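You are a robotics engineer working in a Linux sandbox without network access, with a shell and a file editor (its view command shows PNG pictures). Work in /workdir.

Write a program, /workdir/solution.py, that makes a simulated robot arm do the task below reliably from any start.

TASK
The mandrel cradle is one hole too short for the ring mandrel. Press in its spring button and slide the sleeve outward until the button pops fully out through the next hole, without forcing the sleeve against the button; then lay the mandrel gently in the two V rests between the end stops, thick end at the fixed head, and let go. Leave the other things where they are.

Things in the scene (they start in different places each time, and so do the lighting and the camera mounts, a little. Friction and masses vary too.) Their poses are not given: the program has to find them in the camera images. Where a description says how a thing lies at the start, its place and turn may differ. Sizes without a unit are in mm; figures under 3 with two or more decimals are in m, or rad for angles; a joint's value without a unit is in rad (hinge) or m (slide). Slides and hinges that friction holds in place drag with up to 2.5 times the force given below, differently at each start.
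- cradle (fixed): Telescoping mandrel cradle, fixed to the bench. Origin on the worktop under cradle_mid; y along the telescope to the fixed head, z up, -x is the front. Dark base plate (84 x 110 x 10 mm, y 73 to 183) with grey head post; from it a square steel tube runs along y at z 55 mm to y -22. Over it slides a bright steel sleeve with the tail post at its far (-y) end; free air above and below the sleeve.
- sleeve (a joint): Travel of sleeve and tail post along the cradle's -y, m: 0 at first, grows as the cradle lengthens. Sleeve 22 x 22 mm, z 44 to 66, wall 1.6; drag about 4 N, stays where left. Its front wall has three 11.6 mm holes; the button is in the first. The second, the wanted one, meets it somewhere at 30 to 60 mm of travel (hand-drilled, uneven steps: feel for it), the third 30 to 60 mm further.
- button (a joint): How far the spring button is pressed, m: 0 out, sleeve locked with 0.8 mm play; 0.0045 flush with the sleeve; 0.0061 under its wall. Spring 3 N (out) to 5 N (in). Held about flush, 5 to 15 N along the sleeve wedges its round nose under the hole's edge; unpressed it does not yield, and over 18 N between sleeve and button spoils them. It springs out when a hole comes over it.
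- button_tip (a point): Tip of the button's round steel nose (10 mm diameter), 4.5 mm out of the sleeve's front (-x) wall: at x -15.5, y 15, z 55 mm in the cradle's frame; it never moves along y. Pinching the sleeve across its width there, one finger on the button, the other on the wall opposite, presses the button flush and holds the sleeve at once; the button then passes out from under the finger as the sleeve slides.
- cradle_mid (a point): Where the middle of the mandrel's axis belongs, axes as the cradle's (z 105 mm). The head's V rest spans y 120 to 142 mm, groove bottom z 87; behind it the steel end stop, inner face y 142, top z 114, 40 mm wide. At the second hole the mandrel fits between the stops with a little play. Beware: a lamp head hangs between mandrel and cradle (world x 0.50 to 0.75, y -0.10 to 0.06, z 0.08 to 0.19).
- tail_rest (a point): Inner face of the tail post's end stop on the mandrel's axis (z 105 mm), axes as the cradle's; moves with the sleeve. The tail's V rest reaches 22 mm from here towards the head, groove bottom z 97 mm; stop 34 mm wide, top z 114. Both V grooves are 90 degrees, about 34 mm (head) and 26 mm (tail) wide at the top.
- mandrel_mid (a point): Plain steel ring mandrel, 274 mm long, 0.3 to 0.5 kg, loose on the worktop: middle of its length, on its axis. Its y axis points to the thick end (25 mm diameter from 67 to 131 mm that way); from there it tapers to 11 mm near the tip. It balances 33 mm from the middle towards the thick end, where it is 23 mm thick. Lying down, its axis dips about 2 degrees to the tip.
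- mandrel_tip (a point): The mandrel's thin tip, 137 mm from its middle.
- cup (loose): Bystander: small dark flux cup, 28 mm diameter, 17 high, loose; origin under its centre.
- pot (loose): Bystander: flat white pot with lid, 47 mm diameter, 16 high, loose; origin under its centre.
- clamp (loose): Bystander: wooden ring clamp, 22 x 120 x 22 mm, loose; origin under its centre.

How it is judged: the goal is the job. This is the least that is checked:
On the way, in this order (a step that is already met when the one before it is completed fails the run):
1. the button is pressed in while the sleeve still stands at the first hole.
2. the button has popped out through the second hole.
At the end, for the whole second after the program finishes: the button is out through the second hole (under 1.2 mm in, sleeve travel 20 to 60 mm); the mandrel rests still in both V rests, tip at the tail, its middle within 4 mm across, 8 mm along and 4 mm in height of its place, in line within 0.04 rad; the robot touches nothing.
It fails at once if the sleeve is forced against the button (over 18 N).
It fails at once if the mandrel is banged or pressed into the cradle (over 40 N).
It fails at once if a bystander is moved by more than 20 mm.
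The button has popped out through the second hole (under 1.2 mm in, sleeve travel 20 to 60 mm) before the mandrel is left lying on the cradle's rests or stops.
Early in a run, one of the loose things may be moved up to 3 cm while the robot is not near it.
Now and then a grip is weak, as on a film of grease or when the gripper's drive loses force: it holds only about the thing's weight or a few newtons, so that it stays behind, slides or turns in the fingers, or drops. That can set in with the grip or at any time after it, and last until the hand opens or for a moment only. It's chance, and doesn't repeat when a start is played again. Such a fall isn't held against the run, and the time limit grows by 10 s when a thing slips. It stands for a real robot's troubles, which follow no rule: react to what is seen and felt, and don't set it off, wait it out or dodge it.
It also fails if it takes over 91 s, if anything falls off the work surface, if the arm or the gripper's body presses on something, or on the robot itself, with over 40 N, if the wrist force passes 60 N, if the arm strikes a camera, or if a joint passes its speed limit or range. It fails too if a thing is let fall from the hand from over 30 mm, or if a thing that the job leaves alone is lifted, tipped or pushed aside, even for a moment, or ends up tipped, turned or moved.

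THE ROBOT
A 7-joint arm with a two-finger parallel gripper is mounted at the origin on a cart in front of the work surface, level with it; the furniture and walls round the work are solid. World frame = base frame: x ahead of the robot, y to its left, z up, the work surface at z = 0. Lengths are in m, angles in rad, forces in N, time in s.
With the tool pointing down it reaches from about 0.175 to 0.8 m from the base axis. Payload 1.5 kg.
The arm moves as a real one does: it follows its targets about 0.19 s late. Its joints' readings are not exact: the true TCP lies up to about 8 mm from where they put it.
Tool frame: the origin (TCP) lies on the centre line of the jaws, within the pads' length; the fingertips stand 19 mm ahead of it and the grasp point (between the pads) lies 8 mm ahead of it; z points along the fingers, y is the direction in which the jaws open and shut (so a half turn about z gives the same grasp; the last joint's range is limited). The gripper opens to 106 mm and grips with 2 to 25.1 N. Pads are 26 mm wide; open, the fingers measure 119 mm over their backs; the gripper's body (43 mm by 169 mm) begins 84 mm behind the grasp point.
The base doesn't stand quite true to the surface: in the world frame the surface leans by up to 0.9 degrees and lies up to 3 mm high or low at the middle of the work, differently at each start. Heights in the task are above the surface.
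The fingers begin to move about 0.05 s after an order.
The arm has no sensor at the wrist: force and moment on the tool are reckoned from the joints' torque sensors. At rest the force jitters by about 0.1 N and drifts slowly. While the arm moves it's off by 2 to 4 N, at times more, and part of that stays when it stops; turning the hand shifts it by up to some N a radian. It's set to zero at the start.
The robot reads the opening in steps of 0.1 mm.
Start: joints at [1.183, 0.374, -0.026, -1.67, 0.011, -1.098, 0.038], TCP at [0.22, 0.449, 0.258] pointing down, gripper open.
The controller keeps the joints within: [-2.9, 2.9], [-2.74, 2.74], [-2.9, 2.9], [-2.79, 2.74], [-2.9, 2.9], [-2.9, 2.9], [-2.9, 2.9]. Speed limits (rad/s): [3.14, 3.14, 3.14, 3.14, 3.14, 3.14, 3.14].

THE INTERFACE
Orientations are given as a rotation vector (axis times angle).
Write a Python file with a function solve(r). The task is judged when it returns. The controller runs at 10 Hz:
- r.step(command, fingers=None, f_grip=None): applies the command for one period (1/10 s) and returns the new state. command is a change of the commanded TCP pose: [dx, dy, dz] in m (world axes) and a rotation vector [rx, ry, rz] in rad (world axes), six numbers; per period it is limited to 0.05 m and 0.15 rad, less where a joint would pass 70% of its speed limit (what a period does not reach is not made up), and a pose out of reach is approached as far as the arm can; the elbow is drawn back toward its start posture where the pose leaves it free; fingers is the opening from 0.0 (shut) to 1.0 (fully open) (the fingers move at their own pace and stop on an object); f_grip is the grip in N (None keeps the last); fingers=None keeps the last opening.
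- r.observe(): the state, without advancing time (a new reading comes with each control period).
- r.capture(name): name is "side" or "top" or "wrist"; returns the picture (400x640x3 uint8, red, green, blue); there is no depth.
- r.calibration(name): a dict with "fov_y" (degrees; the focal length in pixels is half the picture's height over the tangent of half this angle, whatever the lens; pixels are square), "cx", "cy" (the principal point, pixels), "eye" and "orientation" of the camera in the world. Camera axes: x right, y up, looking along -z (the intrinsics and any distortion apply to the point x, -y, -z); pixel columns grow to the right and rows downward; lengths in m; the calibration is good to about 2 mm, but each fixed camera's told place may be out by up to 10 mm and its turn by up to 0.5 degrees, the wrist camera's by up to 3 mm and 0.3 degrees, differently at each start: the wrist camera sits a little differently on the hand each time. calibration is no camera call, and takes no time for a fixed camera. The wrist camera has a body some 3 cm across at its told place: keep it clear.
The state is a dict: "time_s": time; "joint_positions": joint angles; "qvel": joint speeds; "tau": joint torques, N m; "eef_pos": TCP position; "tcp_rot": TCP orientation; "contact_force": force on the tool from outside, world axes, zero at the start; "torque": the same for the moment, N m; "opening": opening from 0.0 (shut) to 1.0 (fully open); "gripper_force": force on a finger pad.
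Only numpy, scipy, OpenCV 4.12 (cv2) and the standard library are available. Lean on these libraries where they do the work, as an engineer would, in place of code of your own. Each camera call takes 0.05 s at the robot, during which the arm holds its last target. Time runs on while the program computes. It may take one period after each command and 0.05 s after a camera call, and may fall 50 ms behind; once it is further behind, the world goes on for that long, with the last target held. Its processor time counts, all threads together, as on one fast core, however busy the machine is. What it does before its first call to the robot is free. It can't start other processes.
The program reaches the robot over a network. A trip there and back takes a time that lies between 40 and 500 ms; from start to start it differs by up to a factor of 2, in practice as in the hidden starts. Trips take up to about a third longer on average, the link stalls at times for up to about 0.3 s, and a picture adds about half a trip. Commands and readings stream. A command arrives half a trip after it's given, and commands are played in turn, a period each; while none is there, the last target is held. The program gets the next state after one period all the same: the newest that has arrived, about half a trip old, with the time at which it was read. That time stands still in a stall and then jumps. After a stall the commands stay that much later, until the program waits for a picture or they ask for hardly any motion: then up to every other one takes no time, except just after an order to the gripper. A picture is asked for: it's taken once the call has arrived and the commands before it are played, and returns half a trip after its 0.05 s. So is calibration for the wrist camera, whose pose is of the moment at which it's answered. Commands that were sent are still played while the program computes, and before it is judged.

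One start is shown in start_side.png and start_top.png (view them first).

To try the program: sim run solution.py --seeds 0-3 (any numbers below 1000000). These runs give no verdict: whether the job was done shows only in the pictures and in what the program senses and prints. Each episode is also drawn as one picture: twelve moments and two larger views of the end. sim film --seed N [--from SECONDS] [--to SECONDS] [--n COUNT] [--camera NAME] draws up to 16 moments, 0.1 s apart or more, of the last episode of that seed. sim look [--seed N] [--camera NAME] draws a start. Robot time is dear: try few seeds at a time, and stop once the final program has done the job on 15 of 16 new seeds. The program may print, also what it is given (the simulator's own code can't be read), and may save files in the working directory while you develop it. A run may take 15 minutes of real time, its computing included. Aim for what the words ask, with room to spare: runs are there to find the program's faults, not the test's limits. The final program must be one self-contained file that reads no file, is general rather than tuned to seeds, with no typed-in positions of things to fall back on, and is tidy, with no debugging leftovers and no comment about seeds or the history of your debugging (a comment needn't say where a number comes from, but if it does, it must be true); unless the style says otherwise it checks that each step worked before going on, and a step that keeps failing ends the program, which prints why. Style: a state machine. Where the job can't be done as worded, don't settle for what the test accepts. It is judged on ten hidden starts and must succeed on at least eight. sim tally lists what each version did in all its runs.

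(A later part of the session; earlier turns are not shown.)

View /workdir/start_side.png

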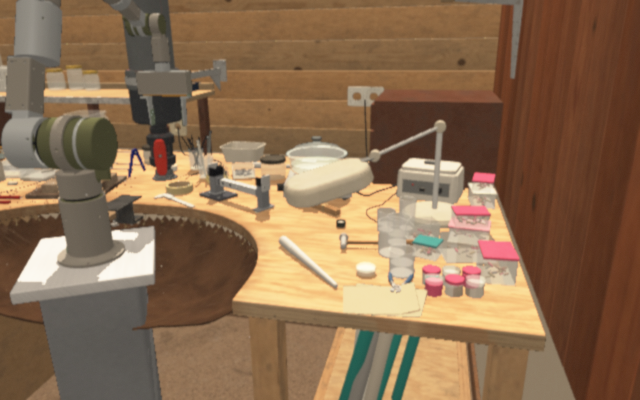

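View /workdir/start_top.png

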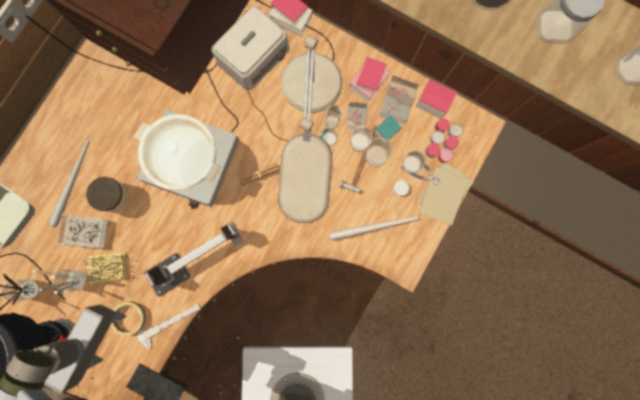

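```bash
cd /workdir; cat > solution.py <<'E'
"""Lengthen the mandrel cradle by one hole, then lay the ring mandrel in it.

The top camera finds things roughly; the wrist camera fits their outlines.  Job is the state
machine: each state acts, checks what came of it and names the next state.

Units are m, rad, N and s.  The pose of a thing is [x, y, z, heading, rise]: its origin and the
bearing and elevation of its y axis.  The mandrel's origin is its balance point.  The pose of
the tool has the same form, with the bearing and elevation of the tool's x axis (camera side).
"""
from collections import Counter, namedtuple
from itertools import product

import cv2
import numpy as np
from scipy.ndimage import map_coordinates
from scipy.optimize import least_squares
from scipy.spatial.transform import Rotation

MM = 1e-3
PERIOD = 0.1
UP = np.array([0.0, 0.0, 1.0])

# Robot
FULL_OPENING = 106 * MM
FINGERTIP = 19 * MM             # ahead of the TCP
REACH = (0.2, 0.76)
WRIST_RANGE = 2.55              # largest turn of the tool from the arm's own bearing
TRAVEL_HEIGHT = 0.235           # TCP height at which the fingertips pass over the lamp

# Cradle, in its own frame
BUTTON_Y, BUTTON_Z = 15 * MM, 55 * MM
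SLEEVE_WIDTH = 22 * MM
SEAT_Z = 105 * MM               # the mandrel's axis in the V rests
TAIL_SET = -142 * MM            # tail stop with the button in the second hole
OVERVIEW = np.array([-17, 44, 200]) * MM    # TCP place from which all of the cradle is seen

# Mandrel: stations from its middle towards the thick end, and the radii of its outline
BALANCE = 33 * MM
STATIONS = np.array([-137, -135, -131, 62, 66, 130, 134, 137]) * MM - BALANCE
RADII = np.array([1.5, 3.8, 5.4, 11.2, 12.5, 12.5, 9.8, 6.0]) * MM
LYING_Z, LYING_RISE = 11 * MM, 0.033

# Handling
PINCH_OPENING, PINCH_GRIP = 44 * MM, 18.0
PULL_LIMIT = 16.0
PULL_LEAD = 16 * MM             # the arm is springy: the target's lead on it sets the pull
PICK_OPENING, PICK_GRIP = 36 * MM, 25.0
PICK_Z = 11 * MM                # TCP above the mandrel's axis
HOVER = 35 * MM                 # height of the carried mandrel above its seat


class Failed(Exception):
    """The job cannot go on."""


class Dropped(Exception):
    """The mandrel has left the fingers."""


# ---------------------------------------------------------------- geometry

def wrap(angle):
    return (angle + np.pi) % (2 * np.pi) - np.pi


def axes(pose):
    """Rotation matrix of a thing (or of an array of things)."""
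    pose = np.asarray(pose)
    angles = np.stack([pose[..., 3] - np.pi / 2, pose[..., 4]], axis=-1)
    return Rotation.from_euler("ZX", angles).as_matrix()


def to_world(pose, points):
    return np.asarray(points) @ axes(pose).T + pose[:3]


def to_local(pose, points):
    return (np.asarray(points) - pose[:3]) @ axes(pose)


def pose_along(origin, direction):
    return np.r_[origin, np.arctan2(direction[1], direction[0]), np.arcsin(direction[2])]


def tool_turn(pose):
    return Rotation.from_euler("ZYX", [pose[3], -pose[4], np.pi])


def tool_pose(point, heading, rise=0.0):
    """Tool pose whose heading is counted so that the last joint stays within its range."""
    bearing = np.arctan2(point[1], point[0])
    return np.r_[point, bearing + wrap(heading - bearing), rise]


def raised(pose, dz):
    return pose + np.r_[0, 0, dz, 0, 0]


def at_height(pose, z):
    return raised(pose, z - pose[2])


def variations(pose, *steps):
    """The pose plus every combination of the steps given for its five components."""
    return pose + np.stack(np.meshgrid(*steps), axis=-1).reshape(-1, 5)


def span(half, step):
    count = round(half / step)
    return step * np.arange(-count, count + 1)


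# ---------------------------------------------------------------- vision

class View:
    """A picture and its camera.  Its channels are logarithmic, so that 'steel' (grey things
    against the yellow wood) and 'green' (the finger pads) do not show shadows."""

    def __init__(self, image, lens, eye, turn):
        self.eye, self.turn = eye, turn
        self.focal = image.shape[0] / 2 / np.tan(np.radians(lens["fov_y"]) / 2)
        self.centre = np.array([lens["cx"], lens["cy"]])
        red, green, blue = cv2.split(np.log(image.astype(np.float32) + 4))
        self.channels = {"steel": blue - (red + green) / 2, "green": green - red,
                         "light": (red + green + blue) / 3}

    def project(self, points):
        seen = (points - self.eye) @ self.turn
        return self.centre + self.focal * seen[..., :2] * [1, -1] / np.maximum(-seen[..., 2:], MM)

    def sample(self, pixels, channel="steel"):
        """Values at the pixels; NaN where nothing is seen."""
        return map_coordinates(self.channels[channel], [pixels[..., 1], pixels[..., 0]],
                               order=1, cval=np.nan)

    def hide(self, corners):
        """Blank the part of the picture that a convex body covers."""
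        hull = cv2.convexHull(np.round(self.project(corners)).astype(np.int32))
        for channel in self.channels.values():
            cv2.fillConvexPoly(channel, hull, np.nan)


# An outline is an array [3, n, 3]: points, the directions along it and the directions out of it.

def edge(start, end, outward, count):
    """Straight piece of an outline, given in mm."""
    points = np.linspace(start, end, count) * MM
    along = (points[-1] - points[0]) / np.linalg.norm(points[-1] - points[0])
    return np.stack(np.broadcast_arrays(points, along, np.asarray(outward, float)))


def placed(outline, pose):
    outline = outline @ axes(pose).T
    outline[0] += pose[:3]
    return outline


def plate_outline():
    pieces = [edge((-34, 183, 9), (34, 183, 9), (0, 1, 0), 14)]
    for s in (-1, 1):
        pieces += [edge((42 * s, 80, 9), (42 * s, 176, 9), (s, 0, 0), 14),
                   edge((24 * s, 73, 9), (37 * s, 73, 9), (0, -1, 0), 7)]
    return np.concatenate(pieces, axis=1)


def foot_outline():
    """Foot of the tail post as seen from the head's side; y counts from the tail stop."""
    pieces = []
    for s in (-1, 1):
        pieces += [edge((35 * s, 2, 9), (35 * s, 21, 9), (s, 0, 0), 6),
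                   edge((22 * s, 26, 1), (32 * s, 26, 1), (0, 1, 0), 4),
                   edge((26 * s, -3, 9), (32 * s, -3, 9), (0, -1, 0), 3)]
    return np.concatenate(pieces, axis=1)


def sleeve_outline(eye_x=0.0):
    """The sleeve's two sides, but for the stretch round the button."""
    pieces = []
    for s in (-1, 1):
        z = 44 if s * eye_x > SLEEVE_WIDTH / 2 else 66
        pieces += [edge((11 * s, -30, z), (11 * s, 4, z), (s, 0, 0), 8),
                   edge((11 * s, 28, z), (11 * s, 66, z), (s, 0, 0), 8)]
    return np.concatenate(pieces, axis=1)


PLATE, FOOT = plate_outline(), foot_outline()


def cradle_outline(pose_and_tail, view):
    pose, tail = pose_and_tail[:5], pose_and_tail[5]
    foot = FOOT.copy()
    foot[0, :, 1] += tail
    sleeve = sleeve_outline(to_local(pose, view.eye)[0])
    return placed(np.concatenate([PLATE, sleeve, foot], axis=1), pose)


def rod_outline(eye=UP):
    """The mandrel's outline in its own frame, as seen from the eye."""
    axis = np.array([0.0, 1.0, 0.0])
    height = np.hypot(eye[0], eye[2])
    facing = np.array([eye[0], 0, eye[2]]) / height
    across = np.cross(axis, facing)
    y = np.linspace(STATIONS[2], STATIONS[-3] - 2 * MM, 45)
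    pieces = []
    for s in (-1, 1):
        points = np.outer(y, axis) + np.outer(s * np.interp(y, STATIONS, RADII), across)
        pieces.append(np.stack(np.broadcast_arrays(points, axis, s * across)))
    rim_y, rim_r = np.r_[STATIONS, STATIONS], np.r_[RADII, -RADII]
    for s in (-1, 1):
        k = np.argmax(s * (rim_y - eye[1]) / (height - rim_r))
        points = rim_y[k] * axis + rim_r[k] * facing + np.outer(span(1 * MM, MM / 3), across)
        pieces.append(np.stack(np.broadcast_arrays(points, across, s * axis)))
    return np.concatenate(pieces, axis=1)


def mandrel_outline(pose, view):
    return placed(rod_outline(to_local(pose, view.eye)), pose)


def disc_outline(radius):
    angle = np.linspace(0, 2 * np.pi, 24, endpoint=False)
    outward = np.c_[np.cos(angle), np.sin(angle), 0 * angle]
    return np.stack([radius * outward, np.cross(UP, outward), outward])


def pads_outline(shift, _view):
    """The green pads of the fully open fingers, in the tool frame."""
    pieces = []
    for s in (-1, 1):
        face, back = 53 * s, 56.2 * s
        pieces += [edge((-10, face, 19), (10, face, 19), (0, 0, 1), 12),
                   edge((-10, back, -30), (10, back, -30), (0, 0, -1), 12),
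                   edge((12.2, back, -27), (12.2, back, 15), (1, 0, 0), 12),
                   edge((-12.2, face, -27), (-12.2, face, 15), (-1, 0, 0), 12)]
    outline = np.concatenate(pieces, axis=1)
    outline[0] += shift
    return outline


def scan(view, outline, poses, gap, shading=0.0):
    """The pose at which the outline best parts steel from background, and its score (0 to 1)."""
    points = np.stack([outline[0] - gap * outline[2], outline[0] + gap * outline[2]])
    world = points.reshape(-1, 3) @ axes(poses).transpose(0, 2, 1) + poses[:, None, :3]
    pixels = view.project(world).reshape(len(poses), 2, -1, 2)
    step = -np.diff(view.sample(pixels), axis=1)[:, 0]
    if shading:
        step += shading * np.abs(np.diff(view.sample(pixels, "light"), axis=1)[:, 0])
    seen = np.maximum(np.isfinite(step).sum(axis=1), 0.6 * step.shape[1])
    score = np.nansum(np.tanh(step / 0.2), axis=1) / seen
    return poses[np.argmax(score)], score.max()


def find_edges(view, outline, reach, channel="steel", shading=0.0):
    """Search across the outline for the object's rim: rim pixels, normals, seen, found."""
    pixels, ahead, outside = view.project(outline[0] + MM * outline * [[[0]], [[1]], [[1]]])
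    along = (ahead - pixels) / np.linalg.norm(ahead - pixels, axis=1, keepdims=True)
    normal = along[:, ::-1] * [1, -1]
    normal *= np.sign(np.sum(normal * (outside - pixels), axis=1, keepdims=True))
    offsets = span(reach + 1.5, 0.5)
    grid = (pixels[:, None, None] + offsets[:, None, None] * normal[:, None, None]
            + span(1, 1)[:, None] * along[:, None, None])

    def falls(name):
        profile = view.sample(grid, name).mean(axis=2)
        return profile[:, :-4] - profile[:, 4:]

    fall = falls(channel) + (shading * np.abs(falls("light")) if shading else 0)
    seen = np.isfinite(fall[:, fall.shape[1] // 2])
    fall = np.nan_to_num(fall)
    rows, best = np.arange(len(fall)), np.argmax(fall[:, 1:-1], axis=1) + 1
    before, peak, after = (fall[rows, best + k] for k in (-1, 0, 1))
    vertex = np.clip((after - before) / np.maximum(4 * peak - 2 * before - 2 * after, 1e-6), -1, 1)
    rim = pixels + (offsets[best + 2] + 0.5 * vertex)[:, None] * normal
    return rim, normal, seen, seen & (peak > 0.06)


def fit(model, start, views, prior, spread, reaches=(7, 4, 2.5), **edge_options):
    """Fit model(x, view), an outline, to the views.  Returns x and the share of the visible
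    outline that lies on an edge.  prior and spread say what is known of x beforehand."""
    x, spread = np.array(start, float), np.asarray(spread, float)
    for reach in reaches:
        edges = [find_edges(view, model(x, view), reach, **edge_options) for view in views]

        def misses(x):
            return np.concatenate([np.sum((view.project(model(x, view)[0]) - rim) * normal, axis=1)[found]
                                   for view, (rim, normal, _, found) in zip(views, edges)])

        x = least_squares(lambda x: np.r_[misses(x), 0.5 * (x - prior) / spread], x, x_scale=spread,
                          loss="cauchy", f_scale=reach / 4, max_nfev=8).x
    seen = sum(visible.sum() for _, _, visible, _ in edges)
    return x, np.sum(np.abs(misses(x)) < 1.2) / max(seen, 30)


def spot(view, z, shape, count=1):
    """Likeliest poses, best first, of a flat grey shape at height z anywhere within reach.
    shape(x, y) tells whether a point of its own frame belongs to it."""
    cell = 4 * MM
    xs, ys = np.arange(0, 1.0, cell), np.arange(-0.9, 0.9, cell)
    ground = np.stack(np.meshgrid(xs, ys, [z], indexing="ij"), axis=-1)[:, :, 0]
    plan = view.sample(view.project(ground))
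    plan = np.nan_to_num(plan - np.nanpercentile(plan, 25)).clip(-0.05, 0.4).astype(np.float32)
    x, y = np.meshgrid(span(0.2, cell / 2), span(0.2, cell / 2), indexing="ij")
    best, headings = np.zeros_like(plan), np.zeros_like(plan)
    for heading in np.radians(np.arange(0, 360, 4)):
        c, s = np.cos(heading), np.sin(heading)
        inside = cv2.blur(shape(x * s - y * c, x * c + y * s).astype(np.float32), (2, 2))[::2, ::2]
        border = cv2.dilate(inside, np.ones((7, 7))) - inside
        score = cv2.filter2D(plan, -1, inside / inside.sum() - border / border.sum())
        headings[score > best] = heading
        best = np.maximum(best, score)
    radius = np.hypot(ground[..., 0], ground[..., 1])
    best[(radius < REACH[0]) | (radius > REACH[1])] = 0
    poses = []
    for _ in range(count):
        k = np.unravel_index(np.argmax(best), best.shape)
        poses.append(np.r_[ground[k], wrap(headings[k]), 0])
        best[np.linalg.norm(ground - ground[k], axis=-1) < 0.1] = 0
    return poses


def cradle_shape(x, y):
    x, y = np.abs(x) / MM, y / MM
    return ((x < 42) & (abs(y - 128) < 55) | (x < 13) & (abs(y) < 80)
            | (x < 30) & (abs(y + 90) < 18))


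def mandrel_shape(x, y):
    return np.abs(x) < np.interp(y, STATIONS, RADII, left=0, right=0)


def locate_cradle(view, guess):
    """The cradle's pose, the y of its tail stop and the quality of the fit."""
    near = span(30 * MM, 3 * MM)
    fixed = np.concatenate([PLATE, sleeve_outline()], axis=1)[:, ::2]
    pose, _ = scan(view, fixed, variations(guess, near, near, [0], span(0.12, 0.024), [0]), 4 * MM)
    tails = np.arange(-0.2, -0.07, 2 * MM)
    feet = np.c_[to_world(pose, np.outer(tails, [0, 1, 0])), np.tile(pose[3:], (len(tails), 1))]
    tail = to_local(pose, scan(view, FOOT, feet, 4 * MM)[0][:3])[1]
    start = np.r_[pose, tail]
    x, quality = fit(cradle_outline, start, [view], start, [0.01, 0.01, 0.01, 0.05, 0.01, 0.01],
                     reaches=(9, 5, 2.5))
    return x[:5], x[5], quality


def button_height(view, cradle):
    """How far the button stands out of the sleeve's front wall."""
    nose = edge((-13.5, 14.5, 55), (-13.5, 15.5, 55), (-1, 0, 0), 3)
    outline = placed(nose, cradle)
    rim, normal, _, _ = find_edges(view, outline, 6)
    pixels, outside = view.project(outline[0]), view.project(outline[0] + MM * outline[2])
    out = np.sum((rim - pixels) * normal, axis=1) / np.sum((outside - pixels) * normal, axis=1)
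    return (2.5 + np.median(out)) * MM


def locate_lying(view, guess):
    """Pose of the mandrel lying on the bench near the guess, either way round, and fit quality."""
    turned = np.r_[to_world(guess, [0, -2 * BALANCE, 0]), guess[3] + np.pi, 0]
    near, outline = span(44 * MM, 4 * MM), rod_outline()[:, ::3]
    results = []
    for pose in (guess, turned):
        pose = np.r_[pose[:2], LYING_Z, pose[3], LYING_RISE]
        pose, _ = scan(view, outline, variations(pose, near, near, [0], span(0.15, 0.03), [0]), 4 * MM)
        results.append(fit(mandrel_outline, pose, [view], pose, [0.02, 0.02, 0.008, 0.05, 0.01],
                           reaches=(14, 7, 4, 2.5)))
    return max(results, key=lambda result: result[1])


def locate_held(view, expected):
    """Pose of the mandrel between the fingers (or in the rests), where it may have slid or
    turned about the jaws' axis, and fit quality."""
    def fitted(start):
        return fit(mandrel_outline, start, [view], start, [0.003, 0.003, 0.003, 0.02, 0.1], shading=0.3)

    pose, quality = fitted(expected)
    if quality < 0.7:
        along = axes(expected)[:, 1]
        poses = np.concatenate([
            variations(expected + np.r_[shift * along, 0, 0], [0], [0], span(9 * MM, 3 * MM), [0], span(0.9, 0.05))
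            for shift in span(21 * MM, 7 * MM)])
        start, _ = scan(view, rod_outline(), poses, 1.5 * MM, shading=0.3)
        pose, quality = max((pose, quality), fitted(start), key=lambda result: result[1])
    return pose, quality


# ---------------------------------------------------------------- clearance

# An upright box round pose[:2] with half sizes (x, y), grown by radius, from bottom to top.
Obstacle = namedtuple("Obstacle", "pose half radius bottom top")

LAMP = Obstacle(np.array([0.625, -0.02, 0, np.pi / 2, 0]), (0.125, 0.08), 12 * MM, 0.07, 0.2)


def cradle_obstacles(cradle):
    parts = [(134, (23, 17), 0, 120), (-130, (19, 19), 0, 120), (0, (16, 115), 38, 72),
             (128, (42, 55), 0, 14), (-130, (35, 15), 0, 14)]
    return [Obstacle(np.r_[to_world(cradle, [0, y * MM, 0]), cradle[3], 0], np.array(half) * MM, 4 * MM,
                     cradle[2] + bottom * MM, cradle[2] + top * MM) for y, half, bottom, top in parts]


def bystanders(view, mandrel):
    """The pot and the cup, as obstacles, if they stand near the mandrel."""
    found = []
    for radius in (23.5 * MM, 14 * MM):
        near = span(0.12, 4 * MM)
        poses = variations(np.r_[mandrel[:2], mandrel[2] + 3 * MM, 0, 0], near, near, [0], [0], [0])
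        pose, score = scan(view, disc_outline(radius), poses, 5 * MM)
        if score > 0.6:
            found.append(Obstacle(pose, (0, 0), radius + 3 * MM, -1, pose[2] + 6 * MM))
    return found


def hand_columns():
    """The hand as upright columns [x, y, bottom, top] in the frame of a tool pose."""
    parts = [((-25, 25), (-13, 13), -19), ((-38, 38), (-13, 13), 15), ((-85, 85), (-22, 22), 76),
             ((-14, 24), (22, 88), 116), ((-45, 45), (-45, 45), 140)]
    return np.array([(x, y, bottom, 1000) for xs, ys, bottom in parts
                     for x, y in product(np.linspace(*xs, 7), np.linspace(*ys, 5))]) * MM


def mandrel_columns(held):
    """The same for the mandrel, whose pose in that frame is held."""
    y = np.linspace(STATIONS[1], STATIONS[-1], 28)
    radius = np.interp(y, STATIONS, RADII)
    points = np.concatenate([to_world(held, np.c_[s * radius, y, 0 * y]) for s in (-1, 1)])
    radius = np.tile(radius, 2)
    return np.c_[points[:, :2], points[:, 2] - radius, points[:, 2] + radius]


HAND = hand_columns()


def is_clear(route, columns, obstacles):
    """Whether the columns miss every obstacle, and the wrist can follow, along the tool poses."""
    poses = np.concatenate([np.linspace(a, b, 2 + int(np.linalg.norm((b - a) * [1, 1, 1, 0.17, 0]) / 0.012))
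                            for a, b in zip(route, route[1:])])
    if np.any(np.abs(poses[:, 3] - np.arctan2(poses[:, 1], poses[:, 0])) > WRIST_RANGE):
        return False
    flat = np.c_[columns[:, :2], np.zeros(len(columns))]
    points = flat @ axes(poses * [1, 1, 1, 1, 0]).transpose(0, 2, 1) + poses[:, None, :3]
    for obstacle in obstacles:
        level = (points[..., 2] + columns[:, 2] < obstacle.top) & (points[..., 2] + columns[:, 3] > obstacle.bottom)
        outside = np.maximum(np.abs(to_local(obstacle.pose, points[level])[:, :2]) - obstacle.half, 0)
        if np.any(np.linalg.norm(outside, axis=1) < obstacle.radius):
            return False
    return True


def relative(thing, tool):
    """Pose of a thing in the frame of a tool pose."""
    return pose_along(to_local(tool, thing[:3]), axes(thing)[:, 1] @ axes(tool))


def absolute(held, tool):
    return pose_along(to_world(tool, held[:3]), axes(tool) @ axes(held)[:, 1])


def tool_for(held, goal):
    """Tool pose that brings the held thing to the goal pose."""
    side = np.sign(np.sin(held[3]))
    tool = np.r_[0, 0, 0, goal[3] - held[3] + np.pi / 2, side * (goal[4] - held[4])]
    return tool_pose(goal[:3] - to_world(tool, held[:3]), *tool[3:])


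def find_grasp(mandrel, shifts, obstacles):
    """First clear grasp at the shifts from the balance point; if it can, with the camera over
    the thick end, which it then sees."""
    for shift, turn in product(shifts, (0, np.pi)):
        grasp = tool_pose(to_world(mandrel, [0, shift, 0]) + PICK_Z * UP, mandrel[3] + turn)
        if is_clear([at_height(grasp, TRAVEL_HEIGHT), grasp], HAND, obstacles):
            return grasp
    return None


def find_drag(mandrel, obstacles):
    """Two tool poses: where to take the mandrel and where to draw it to, along its own length,
    so that it can be grasped at its balance point."""
    for distance, sign in product(np.arange(20, 130, 10) * MM, (-1, 1)):
        move = np.r_[sign * distance * axes(mandrel * [1, 1, 1, 1, 0])[:, 1], 0, 0]
        if find_grasp(mandrel + 0.7 * move, [0], obstacles) is None:
            continue
        grasp = find_grasp(mandrel, sign * np.arange(10, 130 if sign < 0 else 95, 10) * MM, obstacles)
        if grasp is not None and is_clear([grasp, grasp + move, at_height(grasp + move, TRAVEL_HEIGHT)],
                                          HAND, obstacles):
            return grasp, grasp + move
    return None


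def find_lift(grasp, height, columns, obstacles):
    """Route up to the height: straight, or first sideways from under what hangs over it."""
    low = raised(grasp, 25 * MM)
    for distance, bearing in product(np.arange(0, 0.15, 0.015), np.arange(8) * np.pi / 4):
        out = low + distance * np.r_[np.cos(bearing), np.sin(bearing), 0, 0, 0]
        route = [low, out, at_height(out, height)] if distance else [low, at_height(low, height)]
        if is_clear(route, columns, obstacles):
            return route if distance else route[1:]
    return None


def find_carry(start, goal, held, obstacles):
    """Shortest level route to the goal that turns the mandrel clear of the lamp and takes it
    lengthwise along the strip of bench in front of the lamp."""
    columns = np.r_[HAND, mandrel_columns(held)]
    lane_x = LAMP.pose[0] - LAMP.half[0] - 35 * MM
    heading = goal[3] + wrap(np.pi / 2 - absolute(held, goal)[3])

    def lane(y):
        return np.r_[lane_x, y, goal[2], heading, goal[4]]

    def cost(route):
        return np.linalg.norm(np.diff(route, axis=0) * [1, 1, 1, 0.1, 0], axis=1).sum()

    entries = [[]] + [[lane(y)] for y in np.arange(-0.3, 0.01, 0.05)]
    entries += [[np.r_[lane(y)[:3], start[3:]], lane(y)] for y in np.arange(-0.32, -0.15, 0.04)]
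    exits = [[]] + [[lane(y)] for y in np.arange(0.1, 0.31, 0.05)]
    routes = sorted(([start] + a + b + [goal] for a, b in product(entries, exits)), key=cost)
    for route in routes:
        skirts_lamp = start[1] > LAMP.pose[1] + 0.15 or len(route) > 3
        if skirts_lamp and is_clear(route, columns, obstacles):
            return route[1:]
    return None


# ---------------------------------------------------------------- robot

class Arm:
    """Smooth moves between tool poses, the gripper and the cameras."""

    def __init__(self, robot):
        self.robot = robot
        self.top_lens = robot.calibration("top")
        self.wrist_lens = robot.calibration("wrist")
        self.state = robot.observe()
        turn = Rotation.from_rotvec(self.state["tcp_rot"]).inv()
        self.mount_eye = turn.apply(self.wrist_lens["eye"] - self.state["eef_pos"])
        self.mount_turn = (turn * Rotation.from_rotvec(self.wrist_lens["orientation"])).as_matrix()
        self.order = {}
        self.holding = False
        self.adopt_reading()

    @property
    def pose(self):
        x_axis = Rotation.from_rotvec(self.state["tcp_rot"]).apply([1, 0, 0])
        return tool_pose(self.state["eef_pos"], *pose_along(np.zeros(3), x_axis)[3:])

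    @property
    def gap(self):
        return self.state["opening"] * FULL_OPENING

    @property
    def force(self):
        return self.state["contact_force"]

    @property
    def time(self):
        return self.state["time_s"]

    def adopt_reading(self):
        """Commands are only changes, so the target is reckoned afresh while the arm stands free."""
        self.target, self.target_turn = self.pose, Rotation.from_rotvec(self.state["tcp_rot"])

    def step(self, target=None):
        """One period, to the target pose or standing still."""
        command = np.zeros(6)
        if target is not None:
            turn = tool_turn(target)
            command = np.r_[target[:3] - self.target[:3], (turn * self.target_turn.inv()).as_rotvec()]
            self.target, self.target_turn = np.array(target), turn
        self.state = self.robot.step(command, **self.order)
        self.order = {}
        if self.holding and self.gap < 9 * MM:
            self.holding = False
            raise Dropped

    def wait(self, seconds):
        for _ in range(round(seconds / PERIOD)):
            self.step()

    def move(self, goal, speed=0.35, turn_speed=1.35):
        """Go straight to the goal; the speeds are the greatest on the way."""
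        start = self.target
        cruise = max(np.linalg.norm(goal[:3] - start[:3]) / speed, np.abs(goal[3:] - start[3:]).max() / turn_speed)
        ramp = min(5, 2 + int(cruise / PERIOD / 2))
        pace = np.convolve(np.ones(int(cruise / PERIOD) + 1), np.ones(ramp))
        for share in np.cumsum(pace) / pace.sum():
            self.step(start + share * (goal - start))

    def travel(self, goal):
        """Go to the goal over the top of everything."""
        height = max(TRAVEL_HEIGHT, goal[2])
        if self.target[2] < TRAVEL_HEIGHT - 10 * MM:
            self.move(at_height(self.target, height))
        self.move(at_height(goal, height))
        if goal[2] < height:
            self.move(goal)

    def settle(self):
        """Wait until the readings show that all commands are played and the arm stands."""
        self.wait(0.3)
        history, start = [], self.time
        while self.time < start + 2.0:
            self.step()
            history.append((self.time, self.state["eef_pos"]))
            earlier = [position for time, position in history if time <= self.time - 0.18]
            if earlier and np.linalg.norm(self.state["eef_pos"] - earlier[-1]) < 0.4 * MM:
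                return

    def fingers(self, gap, grip=None):
        """Order an opening; it goes out with the next step."""
        self.holding = False
        self.order = {"fingers": gap / FULL_OPENING, "f_grip": grip}

    def close(self, grip):
        """Shut the fingers and wait until they have stopped."""
        self.fingers(0.0, grip)
        start, before = self.time, self.gap
        while self.time < start + 2.0 and self.gap > 2 * MM:
            self.step()
            if self.gap < before - MM and self.state["gripper_force"] > 0.8 * grip:
                break
        self.wait(0.2)

    def let_go(self, gap):
        """Take the spring out of the arm, so that it does not jump, and open the fingers."""
        self.move(np.r_[self.state["eef_pos"], self.target[3:]], speed=0.06)
        self.wait(0.2)
        self.fingers(gap)
        self.wait(0.5)

    def look_from_top(self):
        image = self.robot.capture("top")
        self.state = self.robot.observe()
        lens = self.top_lens
        return View(image, lens, lens["eye"], Rotation.from_rotvec(lens["orientation"]).as_matrix())

    def look(self):
        """Wrist picture of the arm at rest, with the fingers blanked."""
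        self.wait(0.5)
        for _ in range(3):
            image = self.robot.capture("wrist")
            self.state = self.robot.observe()
            self.step()
            if np.abs(self.state["qvel"]).max() < 0.03:
                break
            self.wait(0.3)
        self.adopt_reading()
        position, turn = self.state["eef_pos"], self.target_turn
        view = View(image, self.wrist_lens, position + turn.apply(self.mount_eye), turn.as_matrix() @ self.mount_turn)
        for s in (-1, 1):
            corners = [(x, s * (self.gap / 2 / MM + y), z) for x in (-14, 14)
                       for y, z in ((-0.7, 20), (8, 20), (-0.7, -80), (24, -80))]
            view.hide(position + turn.apply(np.array(corners) * MM))
        return view

    def calibrate_mount(self):
        """Correct the wrist camera's place on the hand by where it sees the open pads."""
        view = View(self.robot.capture("wrist"), self.wrist_lens, self.mount_eye, self.mount_turn)
        shift, quality = fit(pads_outline, np.zeros(3), [view], np.zeros(3), [3 * MM] * 3,
                             reaches=(12, 7, 4, 2.5), channel="green")
        if quality > 0.4 and np.abs(shift).max() < 6 * MM:
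            self.mount_eye = self.mount_eye - shift
        return shift, quality


# ---------------------------------------------------------------- the job

class Job:
    """The state machine.  Every state returns the next one, or None when the job is done."""

    MAX_VISITS = 6

    def __init__(self, robot):
        self.arm = Arm(robot)
        self.cradle = self.tail = None      # the cradle's pose and the y of its tail stop
        self.mandrel = None                 # its pose when last seen out of the hand
        self.held = None                    # its pose in the hand
        self.grasp = self.drag_to = None
        self.route = []                     # tool poses passed since the grasp
        self.mandrel_view = None
        self.nearby = []                    # obstacles seen or felt round the mandrel
        self.false_leads = []               # places where the top camera was mistaken

    def run(self):
        state, visits = self.survey, Counter()
        while state:
            visits[state] += 1
            if visits[state] > self.MAX_VISITS:
                raise Failed(f"the step '{state.__name__}' keeps failing")
            try:
                state = state()
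            except Dropped:
                self.say("the mandrel slipped out of the fingers")
                state = self.after_drop

    def say(self, text):
        print(f"{self.arm.time:5.1f} s  {text}")

    @property
    def obstacles(self):
        return [LAMP] + cradle_obstacles(self.cradle) + self.nearby

    @property
    def seat(self):
        """The mandrel's pose in the rests, midway between the stops."""
        middle = (self.tail - TAIL_SET) / 2
        return np.r_[to_world(self.cradle, [0, middle + BALANCE, SEAT_Z]), self.cradle[3:]]

    def over_cradle(self, point):
        return tool_pose(to_world(self.cradle, point), self.cradle[3])

    # The sleeve

    def survey(self):
        if self.cradle is None:
            shift, quality = self.arm.calibrate_mount()
            self.say(f"pads seen {np.round(shift / MM, 1)} mm from where they were expected (fit {quality:.2f})")
        else:
            self.arm.travel(tool_pose([0.3, -0.3, TRAVEL_HEIGHT], 0.0))
        self.cradle = at_height(spot(self.arm.look_from_top(), 35 * MM, cradle_shape)[0], 0.0)
        return self.inspect_cradle

    def inspect_cradle(self):
        arm = self.arm
        arm.move(self.over_cradle(OVERVIEW))
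        view = arm.look()
        cradle, tail, quality = locate_cradle(view, self.cradle)
        button = button_height(view, cradle)
        self.say(f"cradle at {np.round(cradle, 3)}, tail stop {tail / MM:.1f} mm, "
                 f"button {button / MM:.1f} mm out (fit {quality:.2f})")
        if quality < 0.6:
            return self.survey
        self.cradle, self.tail = cradle, tail
        if tail < TAIL_SET - 15 * MM:
            raise Failed("the sleeve has gone past the second hole")
        if tail < TAIL_SET + 4 * MM and button > 3.3 * MM:
            return self.find_mandrel
        return self.pinch

    def pinch(self):
        """Pinch the sleeve at the button.  Once it has moved, take it further out, so that the
        finger is not over the button's place when the second hole comes there."""
        arm = self.arm
        to_go = self.tail - TAIL_SET
        y = BUTTON_Y - max(0.0, 27 * MM - to_go)
        grip = self.over_cradle([0, y, BUTTON_Z + FINGERTIP - 10 * MM])
        arm.fingers(PINCH_OPENING)
        arm.move(raised(grip, 35 * MM))
        arm.move(grip, speed=0.07)
        arm.settle()
        self.free_force = arm.force
        if arm.pose[2] < grip[2] + 4 * MM:
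            arm.close(PINCH_GRIP)
            self.say(f"pinched {arm.gap / MM:.1f} mm with {arm.state['gripper_force']:.0f} N")
            if abs(arm.gap - SLEEVE_WIDTH) < 1.2 * MM:
                return self.slide
        else:
            self.say("the fingers did not get down round the sleeve")
        return self.leave_sleeve

    def slide(self):
        """Draw the sleeve out, with a bounded pull, until the button catches it."""
        arm = self.arm
        outward = -axes(self.cradle)[:, 1]
        to_go = self.tail - TAIL_SET
        start = np.r_[arm.state["eef_pos"], arm.target[3:]]
        asked, lead, peak = 0.0, PULL_LEAD, 0.0
        mark, moved_at, drags = 0.0, arm.time, []
        while True:
            gone = (arm.state["eef_pos"] - start[:3]) @ outward
            pull = (self.free_force - arm.force) @ outward
            peak = max(peak, pull)
            if gone > mark + 0.4 * MM:
                mark, moved_at = gone, arm.time
                drags.append(pull)
            stuck_for = arm.time - moved_at
            drag = np.median(drags) if drags else 6.0
            if gone > to_go - 4 * MM and stuck_for > 0.4 and pull > min(drag + 1.5, PULL_LIMIT - 3):
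                outcome = "the sleeve is caught"
                break
            if gone > to_go + 8 * MM:
                outcome = "the fingers slipped along the sleeve"
                break
            if pull > PULL_LIMIT + 1 or stuck_for > 5.0:
                outcome = "the sleeve does not yield"
                break
            if stuck_for > 0.8 and pull < PULL_LIMIT - 1 and asked - gone > lead - 0.5 * MM:
                lead += 0.2 * MM
            speed = 16 * MM if asked < to_go + 4 * MM else 5 * MM
            asked = min(asked + speed * PERIOD, max(asked, gone + lead))
            arm.step(start + np.r_[asked * outward, 0, 0])
        self.say(f"{outcome} after {gone / MM:.1f} mm; drag {drag:.1f} N, greatest pull {peak:.1f} N")
        return self.leave_sleeve

    def leave_sleeve(self):
        arm = self.arm
        arm.let_go(PINCH_OPENING)
        arm.move(raised(arm.target, 70 * MM))
        arm.fingers(FULL_OPENING)
        return self.inspect_cradle

    # The mandrel

    def find_mandrel(self):
        view = self.arm.look_from_top()
        for part in cradle_obstacles(self.cradle):
            corners = np.array(list(product((-1, 1), (-1, 1), (0, 1)))) * np.r_[part.half + 4 * MM, part.top]
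            view.hide(to_world(at_height(part.pose, 0.0), corners))
        leads = [pose for pose in spot(view, LYING_Z, mandrel_shape, count=4)
                 if all(np.linalg.norm(pose[:2] - false[:2]) > 0.05 for false in self.false_leads)]
        if not leads:
            raise Failed("the mandrel is nowhere to be seen on the bench")
        self.mandrel = leads[0]
        return self.inspect_mandrel

    def inspect_mandrel(self):
        arm = self.arm
        grasp = find_grasp(self.mandrel, [0], [LAMP])
        if grasp is None:
            grasp = find_grasp(self.mandrel, [0], [])
        thick_ahead = np.cos(grasp[3] - self.mandrel[3]) > 0
        place = to_world(self.mandrel, [0, 0 if thick_ahead else -60 * MM, 0])
        arm.fingers(FULL_OPENING)
        arm.travel(np.r_[place[:2], TRAVEL_HEIGHT, grasp[3:]])
        self.mandrel_view = arm.look()
        mandrel, quality = locate_lying(self.mandrel_view, self.mandrel)
        self.say(f"mandrel at {np.round(mandrel, 3)} (fit {quality:.2f})")
        if quality < 0.55:
            self.false_leads.append(self.mandrel)
            return self.clear_view
        self.mandrel = mandrel
        self.nearby = bystanders(self.mandrel_view, mandrel)
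        return self.plan_grasp

    def clear_view(self):
        """Swing the arm aside, so that the top camera sees the whole bench."""
        self.arm.travel(tool_pose([0.2, 0.42, TRAVEL_HEIGHT + 20 * MM], 1.1))
        self.arm.wait(0.3)
        return self.find_mandrel

    def plan_grasp(self):
        self.grasp, self.drag_to = find_grasp(self.mandrel, [0, -5 * MM, 5 * MM], self.obstacles), None
        if self.grasp is None:
            drag = find_drag(self.mandrel, self.obstacles)
            if drag is None:
                raise Failed("there is no room for the hand anywhere along the mandrel")
            self.grasp, self.drag_to = drag
        return self.take

    def take(self):
        """Come down over the mandrel, correct by a close look and grip it."""
        arm = self.arm
        arm.fingers(PICK_OPENING)
        close_by = raised(self.grasp, 55 * MM)
        if not is_clear([arm.target, close_by], HAND, self.obstacles) or abs(arm.target[3] - close_by[3]) > 0.5:
            arm.move(at_height(self.grasp, TRAVEL_HEIGHT))
        arm.move(close_by)
        mandrel, quality = fit(mandrel_outline, self.mandrel, [self.mandrel_view, arm.look()], self.mandrel,
                               [0.005, 0.005, 0.005, 0.02, 0.01], reaches=(10, 5, 2.5))
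        self.say(f"close look: {np.round((mandrel - self.mandrel) / MM, 1)} (fit {quality:.2f})")
        if quality < 0.55:
            return self.inspect_mandrel
        correction = np.r_[mandrel[:4] - self.mandrel[:4], 0]
        self.mandrel, self.grasp = mandrel, self.grasp + correction
        arm.move(raised(self.grasp, 25 * MM), speed=0.1)
        arm.move(self.grasp, speed=0.05)
        arm.settle()
        if arm.pose[2] > self.grasp[2] + 4 * MM:
            self.say("something is in the way of the hand")
            self.nearby.append(Obstacle(self.grasp, (30 * MM, 0), 10 * MM, -1, self.grasp[2]))
            arm.move(at_height(self.grasp, TRAVEL_HEIGHT))
            return self.plan_grasp
        self.held = relative(mandrel, arm.pose)
        return self.grip

    def grip(self):
        arm = self.arm
        arm.close(PICK_GRIP)
        self.say(f"gripped {arm.gap / MM:.1f} mm with {arm.state['gripper_force']:.0f} N")
        if not 10 * MM < arm.gap < 28 * MM:
            arm.let_go(PICK_OPENING)
            return self.inspect_mandrel
        if arm.state["gripper_force"] < 0.5 * PICK_GRIP:
            arm.let_go(PICK_OPENING)
            arm.settle()
            return self.grip
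        arm.holding = True
        self.held[0] = 0.0
        return self.lift if self.drag_to is None else self.drag

    def drag(self):
        """Draw the mandrel along the bench to where the hand has room."""
        arm = self.arm
        self.say("drawing the mandrel out to where it can be grasped")
        move = np.r_[self.drag_to[:2] - self.grasp[:2], 0, 0, 0]
        arm.move(self.grasp + move, speed=0.08)
        arm.settle()
        arm.let_go(PICK_OPENING)
        self.mandrel = self.mandrel + move
        return self.inspect_mandrel

    def lift(self):
        arm = self.arm
        columns = np.r_[HAND, mandrel_columns(self.held)]
        route = find_lift(self.grasp, self.seat[2] + HOVER + PICK_Z, columns, self.obstacles)
        if route is None:
            raise Failed("the mandrel cannot be lifted clear")
        self.route = [self.grasp] + route
        for pose in route:
            arm.move(pose, speed=0.12)
        return self.carry if self.check_hold(max_turn=0.12) else self.put_back

    def check_hold(self, max_turn):
        """See how the mandrel sits in the fingers; False if it has shifted too far."""
        view = self.arm.look()
        tool = self.arm.pose
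        mandrel, quality = locate_held(view, absolute(self.held, tool))
        held = relative(mandrel, tool)
        self.say(f"in the hand: {np.round(held[:3] / MM, 1)} mm, rise {held[4]:.3f}, gap {self.arm.gap / MM:.1f} (fit {quality:.2f})")
        if quality < 0.5:
            return False
        self.held = held
        return abs(held[4] - LYING_RISE) < max_turn

    def carry(self):
        goal = tool_for(self.held, raised(self.seat, HOVER))
        route = find_carry(self.arm.target, goal, self.held, self.obstacles)
        if route is None:
            self.say("no clear way to the cradle")
            return self.put_back
        for pose in route:
            self.arm.move(pose, speed=0.2, turn_speed=1.2)
            self.route.append(pose)
        return self.lower if self.check_hold(max_turn=0.4) else self.put_back

    def put_back(self):
        """Lay the mandrel down where it was taken, to grasp it afresh."""
        self.say("putting the mandrel back")
        for pose in self.route[:0:-1]:
            self.arm.move(pose, speed=0.2, turn_speed=1.2)
        self.arm.move(self.route[0], speed=0.06)
        self.arm.settle()
        self.arm.let_go(PICK_OPENING)
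        return self.inspect_mandrel

    def lower(self):
        """Lower the mandrel until the rests take its weight."""
        arm = self.arm
        seated = tool_for(self.held, self.seat)
        arm.move(raised(seated, 27 * MM), speed=0.05)
        arm.wait(0.2)
        height, forces = 27 * MM, []
        while height > -6 * MM:
            height -= (1.6 if height > 6 * MM else 0.9) * MM
            arm.step(raised(seated, height))
            forces.append(arm.force[2])
            if len(forces) > 10 and forces[-1] - np.median(forces) > 5.0:
                break
        arm.settle()
        above = arm.pose[2] - seated[2]
        self.say(f"stopped {above / MM:.1f} mm above the seat, pressing {arm.force[2] - np.median(forces):.1f} N")
        if above < 6 * MM:
            return self.release
        arm.move(raised(seated, HOVER), speed=0.06)
        return self.lower if self.check_hold(max_turn=0.4) else self.put_back

    def release(self):
        arm = self.arm
        arm.let_go(PINCH_OPENING)
        arm.move(raised(arm.target, 45 * MM), speed=0.12)
        return self.inspect_result

    def inspect_result(self):
        arm = self.arm
        arm.fingers(FULL_OPENING)
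        thick_ahead = np.cos(arm.target[3] - self.cradle[3]) > 0
        place = to_world(self.cradle, [0, 50 * MM if thick_ahead else -50 * MM, 0.26])
        arm.move(np.r_[place, arm.target[3], 0])
        mandrel, quality = locate_held(arm.look(), self.seat)
        off = to_local(self.seat, mandrel[:3])
        askew = np.linalg.norm(axes(mandrel)[:, 1] - axes(self.seat)[:, 1])
        self.say(f"the mandrel lies {np.round(off / MM, 1)} mm from its seat, {askew:.3f} rad askew (fit {quality:.2f})")
        if quality > 0.5 and np.all(np.abs(off) < np.array([5, 8, 7]) * MM) and askew < 0.05:
            return None
        return self.clear_view

    def after_drop(self):
        arm = self.arm
        arm.fingers(PICK_OPENING)
        arm.move(at_height(arm.target, TRAVEL_HEIGHT))
        if np.linalg.norm(arm.target[:2] - self.seat[:2]) < 0.04:
            return self.inspect_result
        if np.linalg.norm(arm.target[:2] - self.grasp[:2]) < 0.01:
            return self.inspect_mandrel
        return self.clear_view


def solve(r):
    job = Job(r)
    try:
        job.run()
        job.say("done: the mandrel lies in the lengthened cradle")
    except Failed as reason:
        job.say(f"giving up: {reason}")
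E
cat > t1.py <<'E'
from solution import *
import pickle,time
o=pickle.load(open('d/p0.pkl','rb')); c=o['top'][1]
ims=[]
for i in range(4,52):
    i=i+(i>15)
    im=cv2.imread(f'pics/look_{i}.png')
    v=View(im[:,:,::-1],c,c['eye'],Rotation.from_rotvec(c['orientation']).as_matrix())
    t=time.process_time()
    cr=at_height(spot(v,.035,cradle_shape)[0],0.); t=time.process_time()-t
    for part in cradle_obstacles(cr):
        corners = np.array(list(product((-1, 1), (-1, 1), (0, 1)))) * np.r_[part.half + 4 * MM, part.top]
        v.hide(to_world(at_height(part.pose, 0.0), corners))
    m=spot(v,LYING_Z,mandrel_shape)[0]
    obs=[LAMP]+cradle_obstacles(cr); t2=time.process_time()
    g=find_grasp(m,[0,-.005,.005],obs); txt=''
    if g is None:
        d=find_drag(m,obs); txt='drag '+(str(np.round(np.linalg.norm(d[0][:2]-m[:2]),2))+' '+str(np.round(np.linalg.norm(d[0]-d[1]),2)) if d else 'NONE')
    else:
        held=relative(m,g); txt='A' if np.sin(held[3])>0 else 'B'
        l=find_lift(g,.151,np.r_[HAND,mandrel_columns(held)],obs)
        seat=np.r_[to_world(cr,[0,BALANCE,SEAT_Z+HOVER]),cr[3:]]
        r=find_carry(l[-1],tool_for(held,seat),held,obs)
        txt+=f' lift{len(l)} '+(str([np.round(p[[1,3]],2).tolist() for p in r]) if r else 'NONE')
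    print(i,round(t,2),round(time.process_time()-t2,2),cr[[0,1,3]].round(2),m[[0,1,3]].round(2),txt)
    for p in v.project(cradle_outline(np.r_[cr,-.1],v)[0]): cv2.circle(im,tuple(p.round().astype(int)),0,(0,255,0))
    a,b=v.project(to_world(m,[[0,-.17,0],[0,.104,0]])).round().astype(int); cv2.line(im,a,b,(255,0,0)); cv2.circle(im,b,3,(0,0,255))
    ims.append(im[140:310,130:470])
cv2.imwrite('m.png',np.vstack([np.hstack(ims[i*5:i*5+5]) for i in range(9)]))
E
python3 t1.py
```

View /workdir/m.png

```text
4 0.37 0.07 [0.53 0.23 2.23] [ 0.43 -0.22 -2.09] A lift3 NONE
5 0.37 0.0 [0.42 0.2  1.95] [0.21 0.36 2.09] A lift1 [[0.23, 1.95]]
6 0.36 0.03 [0.41 0.25 2.09] [ 0.45 -0.18  1.26] B lift3 [[-0.28, -1.88], [-0.28, -1.57], [0.28, -1.05]]
7 0.36 0.0 [0.44 0.26 1.95] [ 0.45 -0.15  2.02] drag 0.02 0.03
8 0.36 0.01 [0.44 0.28 2.02] [ 0.44 -0.12  1.54] drag 0.04 0.05
9 0.36 0.06 [0.46 0.26 2.02] [ 0.47 -0.25 -2.02] A lift3 NONE
10 0.35 0.06 [0.47 0.31 2.02] [ 0.49 -0.29 -1.26] A lift1 NONE
11 0.35 0.01 [0.38 0.28 2.16] [ 0.48 -0.2   2.16] B lift1 [[-0.2, -0.98], [-0.2, -1.57], [0.31, -0.98]]
12 0.36 0.04 [0.48 0.25 2.16] [ 0.46 -0.24  1.82] A lift1 NONE
13 0.37 0.0 [0.41 0.23 1.95] [ 0.48 -0.16  1.75] drag 0.01 0.02
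14 0.37 0.07 [0.46 0.3  1.95] [ 0.5  -0.34 -1.33] A lift1 NONE
15 0.38 0.0 [0.48 0.27 1.95] [0.22 0.38 2.02] A lift1 [[0.3, 1.95]]
17 0.37 0.04 [0.47 0.22 2.02] [ 0.48 -0.24  2.09] B lift1 NONE
18 0.36 0.03 [0.37 0.25 2.23] [ 0.49 -0.24 -1.33] A lift1 [[-0.24, -1.33], [-0.24, 1.57], [0.27, 2.23]]
19 0.39 0.07 [0.47 0.23 1.95] [ 0.46 -0.26 -2.09] A lift3 NONE
20 0.4 0.04 [0.42 0.24 2.02] [ 0.52 -0.19 -1.19] A lift3 [[-0.24, -1.19], [-0.24, 1.57], [0.27, 2.02]]
21 0.4 0.0 [0.42 0.26 2.02] [ 0.51 -0.17  2.09] drag 0.01 0.02
22 0.42 0.01 [0.46 0.23 1.95] [ 0.46 -0.14 -1.61] drag 0.02 0.03
23 0.4 0.04 [0.44 0.28 1.95] [ 0.49 -0.26  1.54] A lift1 NONE
24 0.39 0.04 [0.4  0.27 2.09] [ 0.47 -0.29 -2.65] A lift1 [[-0.28, -2.65], [-0.28, 1.57], [0.3, 2.09]]
25 0.4 0.08 [0.43 0.29 1.95] [ 0.46 -0.31 -2.58] A lift1 NONE
26 0.39 0.0 [0.46 0.26 2.09] [0.2  0.37 2.02] A lift1 [[0.29, 2.09]]
27 0.39 0.07 [0.5  0.28 1.95] [ 0.46 -0.27 -1.82] A lift3 NONE
28 0.39 0.08 [0.49 0.27 2.09] [ 0.42 -0.3  -2.58] A lift1 NONE
29 0.38 0.07 [0.5  0.23 2.02] [ 0.57 -0.24 -1.26] A lift3 NONE
30 0.39 0.02 [0.39 0.24 2.16] [ 0.42 -0.13  1.54] A lift1 [[-0.2, 1.54], [-0.2, 1.57], [0.27, 2.16]]
31 0.41 0.07 [0.46 0.3  2.02] [ 0.51 -0.17 -1.19] A lift3 NONE
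32 0.39 0.06 [0.41 0.23 1.95] [ 0.42 -0.2  -1.82] A lift1 [[-0.32, -1.82], [-0.32, 1.57], [0.26, 1.95]]
33 0.41 0.05 [0.39 0.22 2.02] [ 0.4  -0.35  3.07] A lift1 NONE
34 0.39 0.06 [0.44 0.23 2.09] [ 0.51 -0.31 -0.91] A lift1 NONE
35 0.38 0.06 [0.46 0.18 2.09] [0.22 0.38 2.02] A lift1 NONE
36 0.38 0.05 [0.46 0.26 2.02] [ 0.46 -0.24  0.49] A lift1 NONE
37 0.41 0.01 [0.39 0.26 2.02] [ 0.43 -0.07  1.61] drag 0.07 0.1
38 0.39 0.08 [0.41 0.24 2.16] [ 0.46 -0.22 -1.75] A lift3 NONE
39 0.39 0.04 [0.45 0.3  2.23] [ 0.44 -0.19  1.95] A lift1 NONE
40 0.39 0.03 [0.38 0.19 2.02] [ 0.49 -0.28 -1.75] A lift3 [[-0.28, -1.75], [-0.28, 1.57], [0.22, 2.02]]
41 0.39 0.02 [0.4  0.27 2.09] [ 0.45 -0.03  1.26] drag 0.08 0.12
42 0.38 0.06 [0.44 0.26 2.16] [ 0.51 -0.26 -1.12] A lift1 NONE
43 0.37 0.0 [0.5  0.26 2.09] [0.22 0.35 2.02] A lift1 [[0.28, 2.09]]
44 0.38 0.04 [0.46 0.22 1.95] [ 0.42 -0.3   2.02] B lift1 NONE
45 0.38 0.04 [0.41 0.25 2.16] [ 0.46 -0.18  1.54] A lift1 NONE
46 0.37 0.01 [0.37 0.26 2.09] [ 0.42 -0.11  1.82] drag 0.05 0.07
47 0.35 0.04 [0.46 0.17 2.23] [ 0.53 -0.26  0.56] A lift1 NONE
48 0.35 0.06 [0.49 0.23 2.23] [ 0.56 -0.29 -1.26] A lift1 NONE
49 0.34 0.01 [0.4  0.23 2.16] [ 0.47 -0.13  1.75] drag 0.04 0.05
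50 0.35 0.04 [0.42 0.23 2.16] [ 0.48 -0.2   1.61] B lift3 NONE
51 0.35 0.06 [0.46 0.26 2.02] [ 0.45 -0.32 -2.02] A lift1 NONE
52 0.35 0.02 [0.37 0.23 2.16] [ 0.45 -0.27 -1.61] A lift1 [[-0.24, -1.61], [-0.24, 1.57], [0.26, 2.16]]
```

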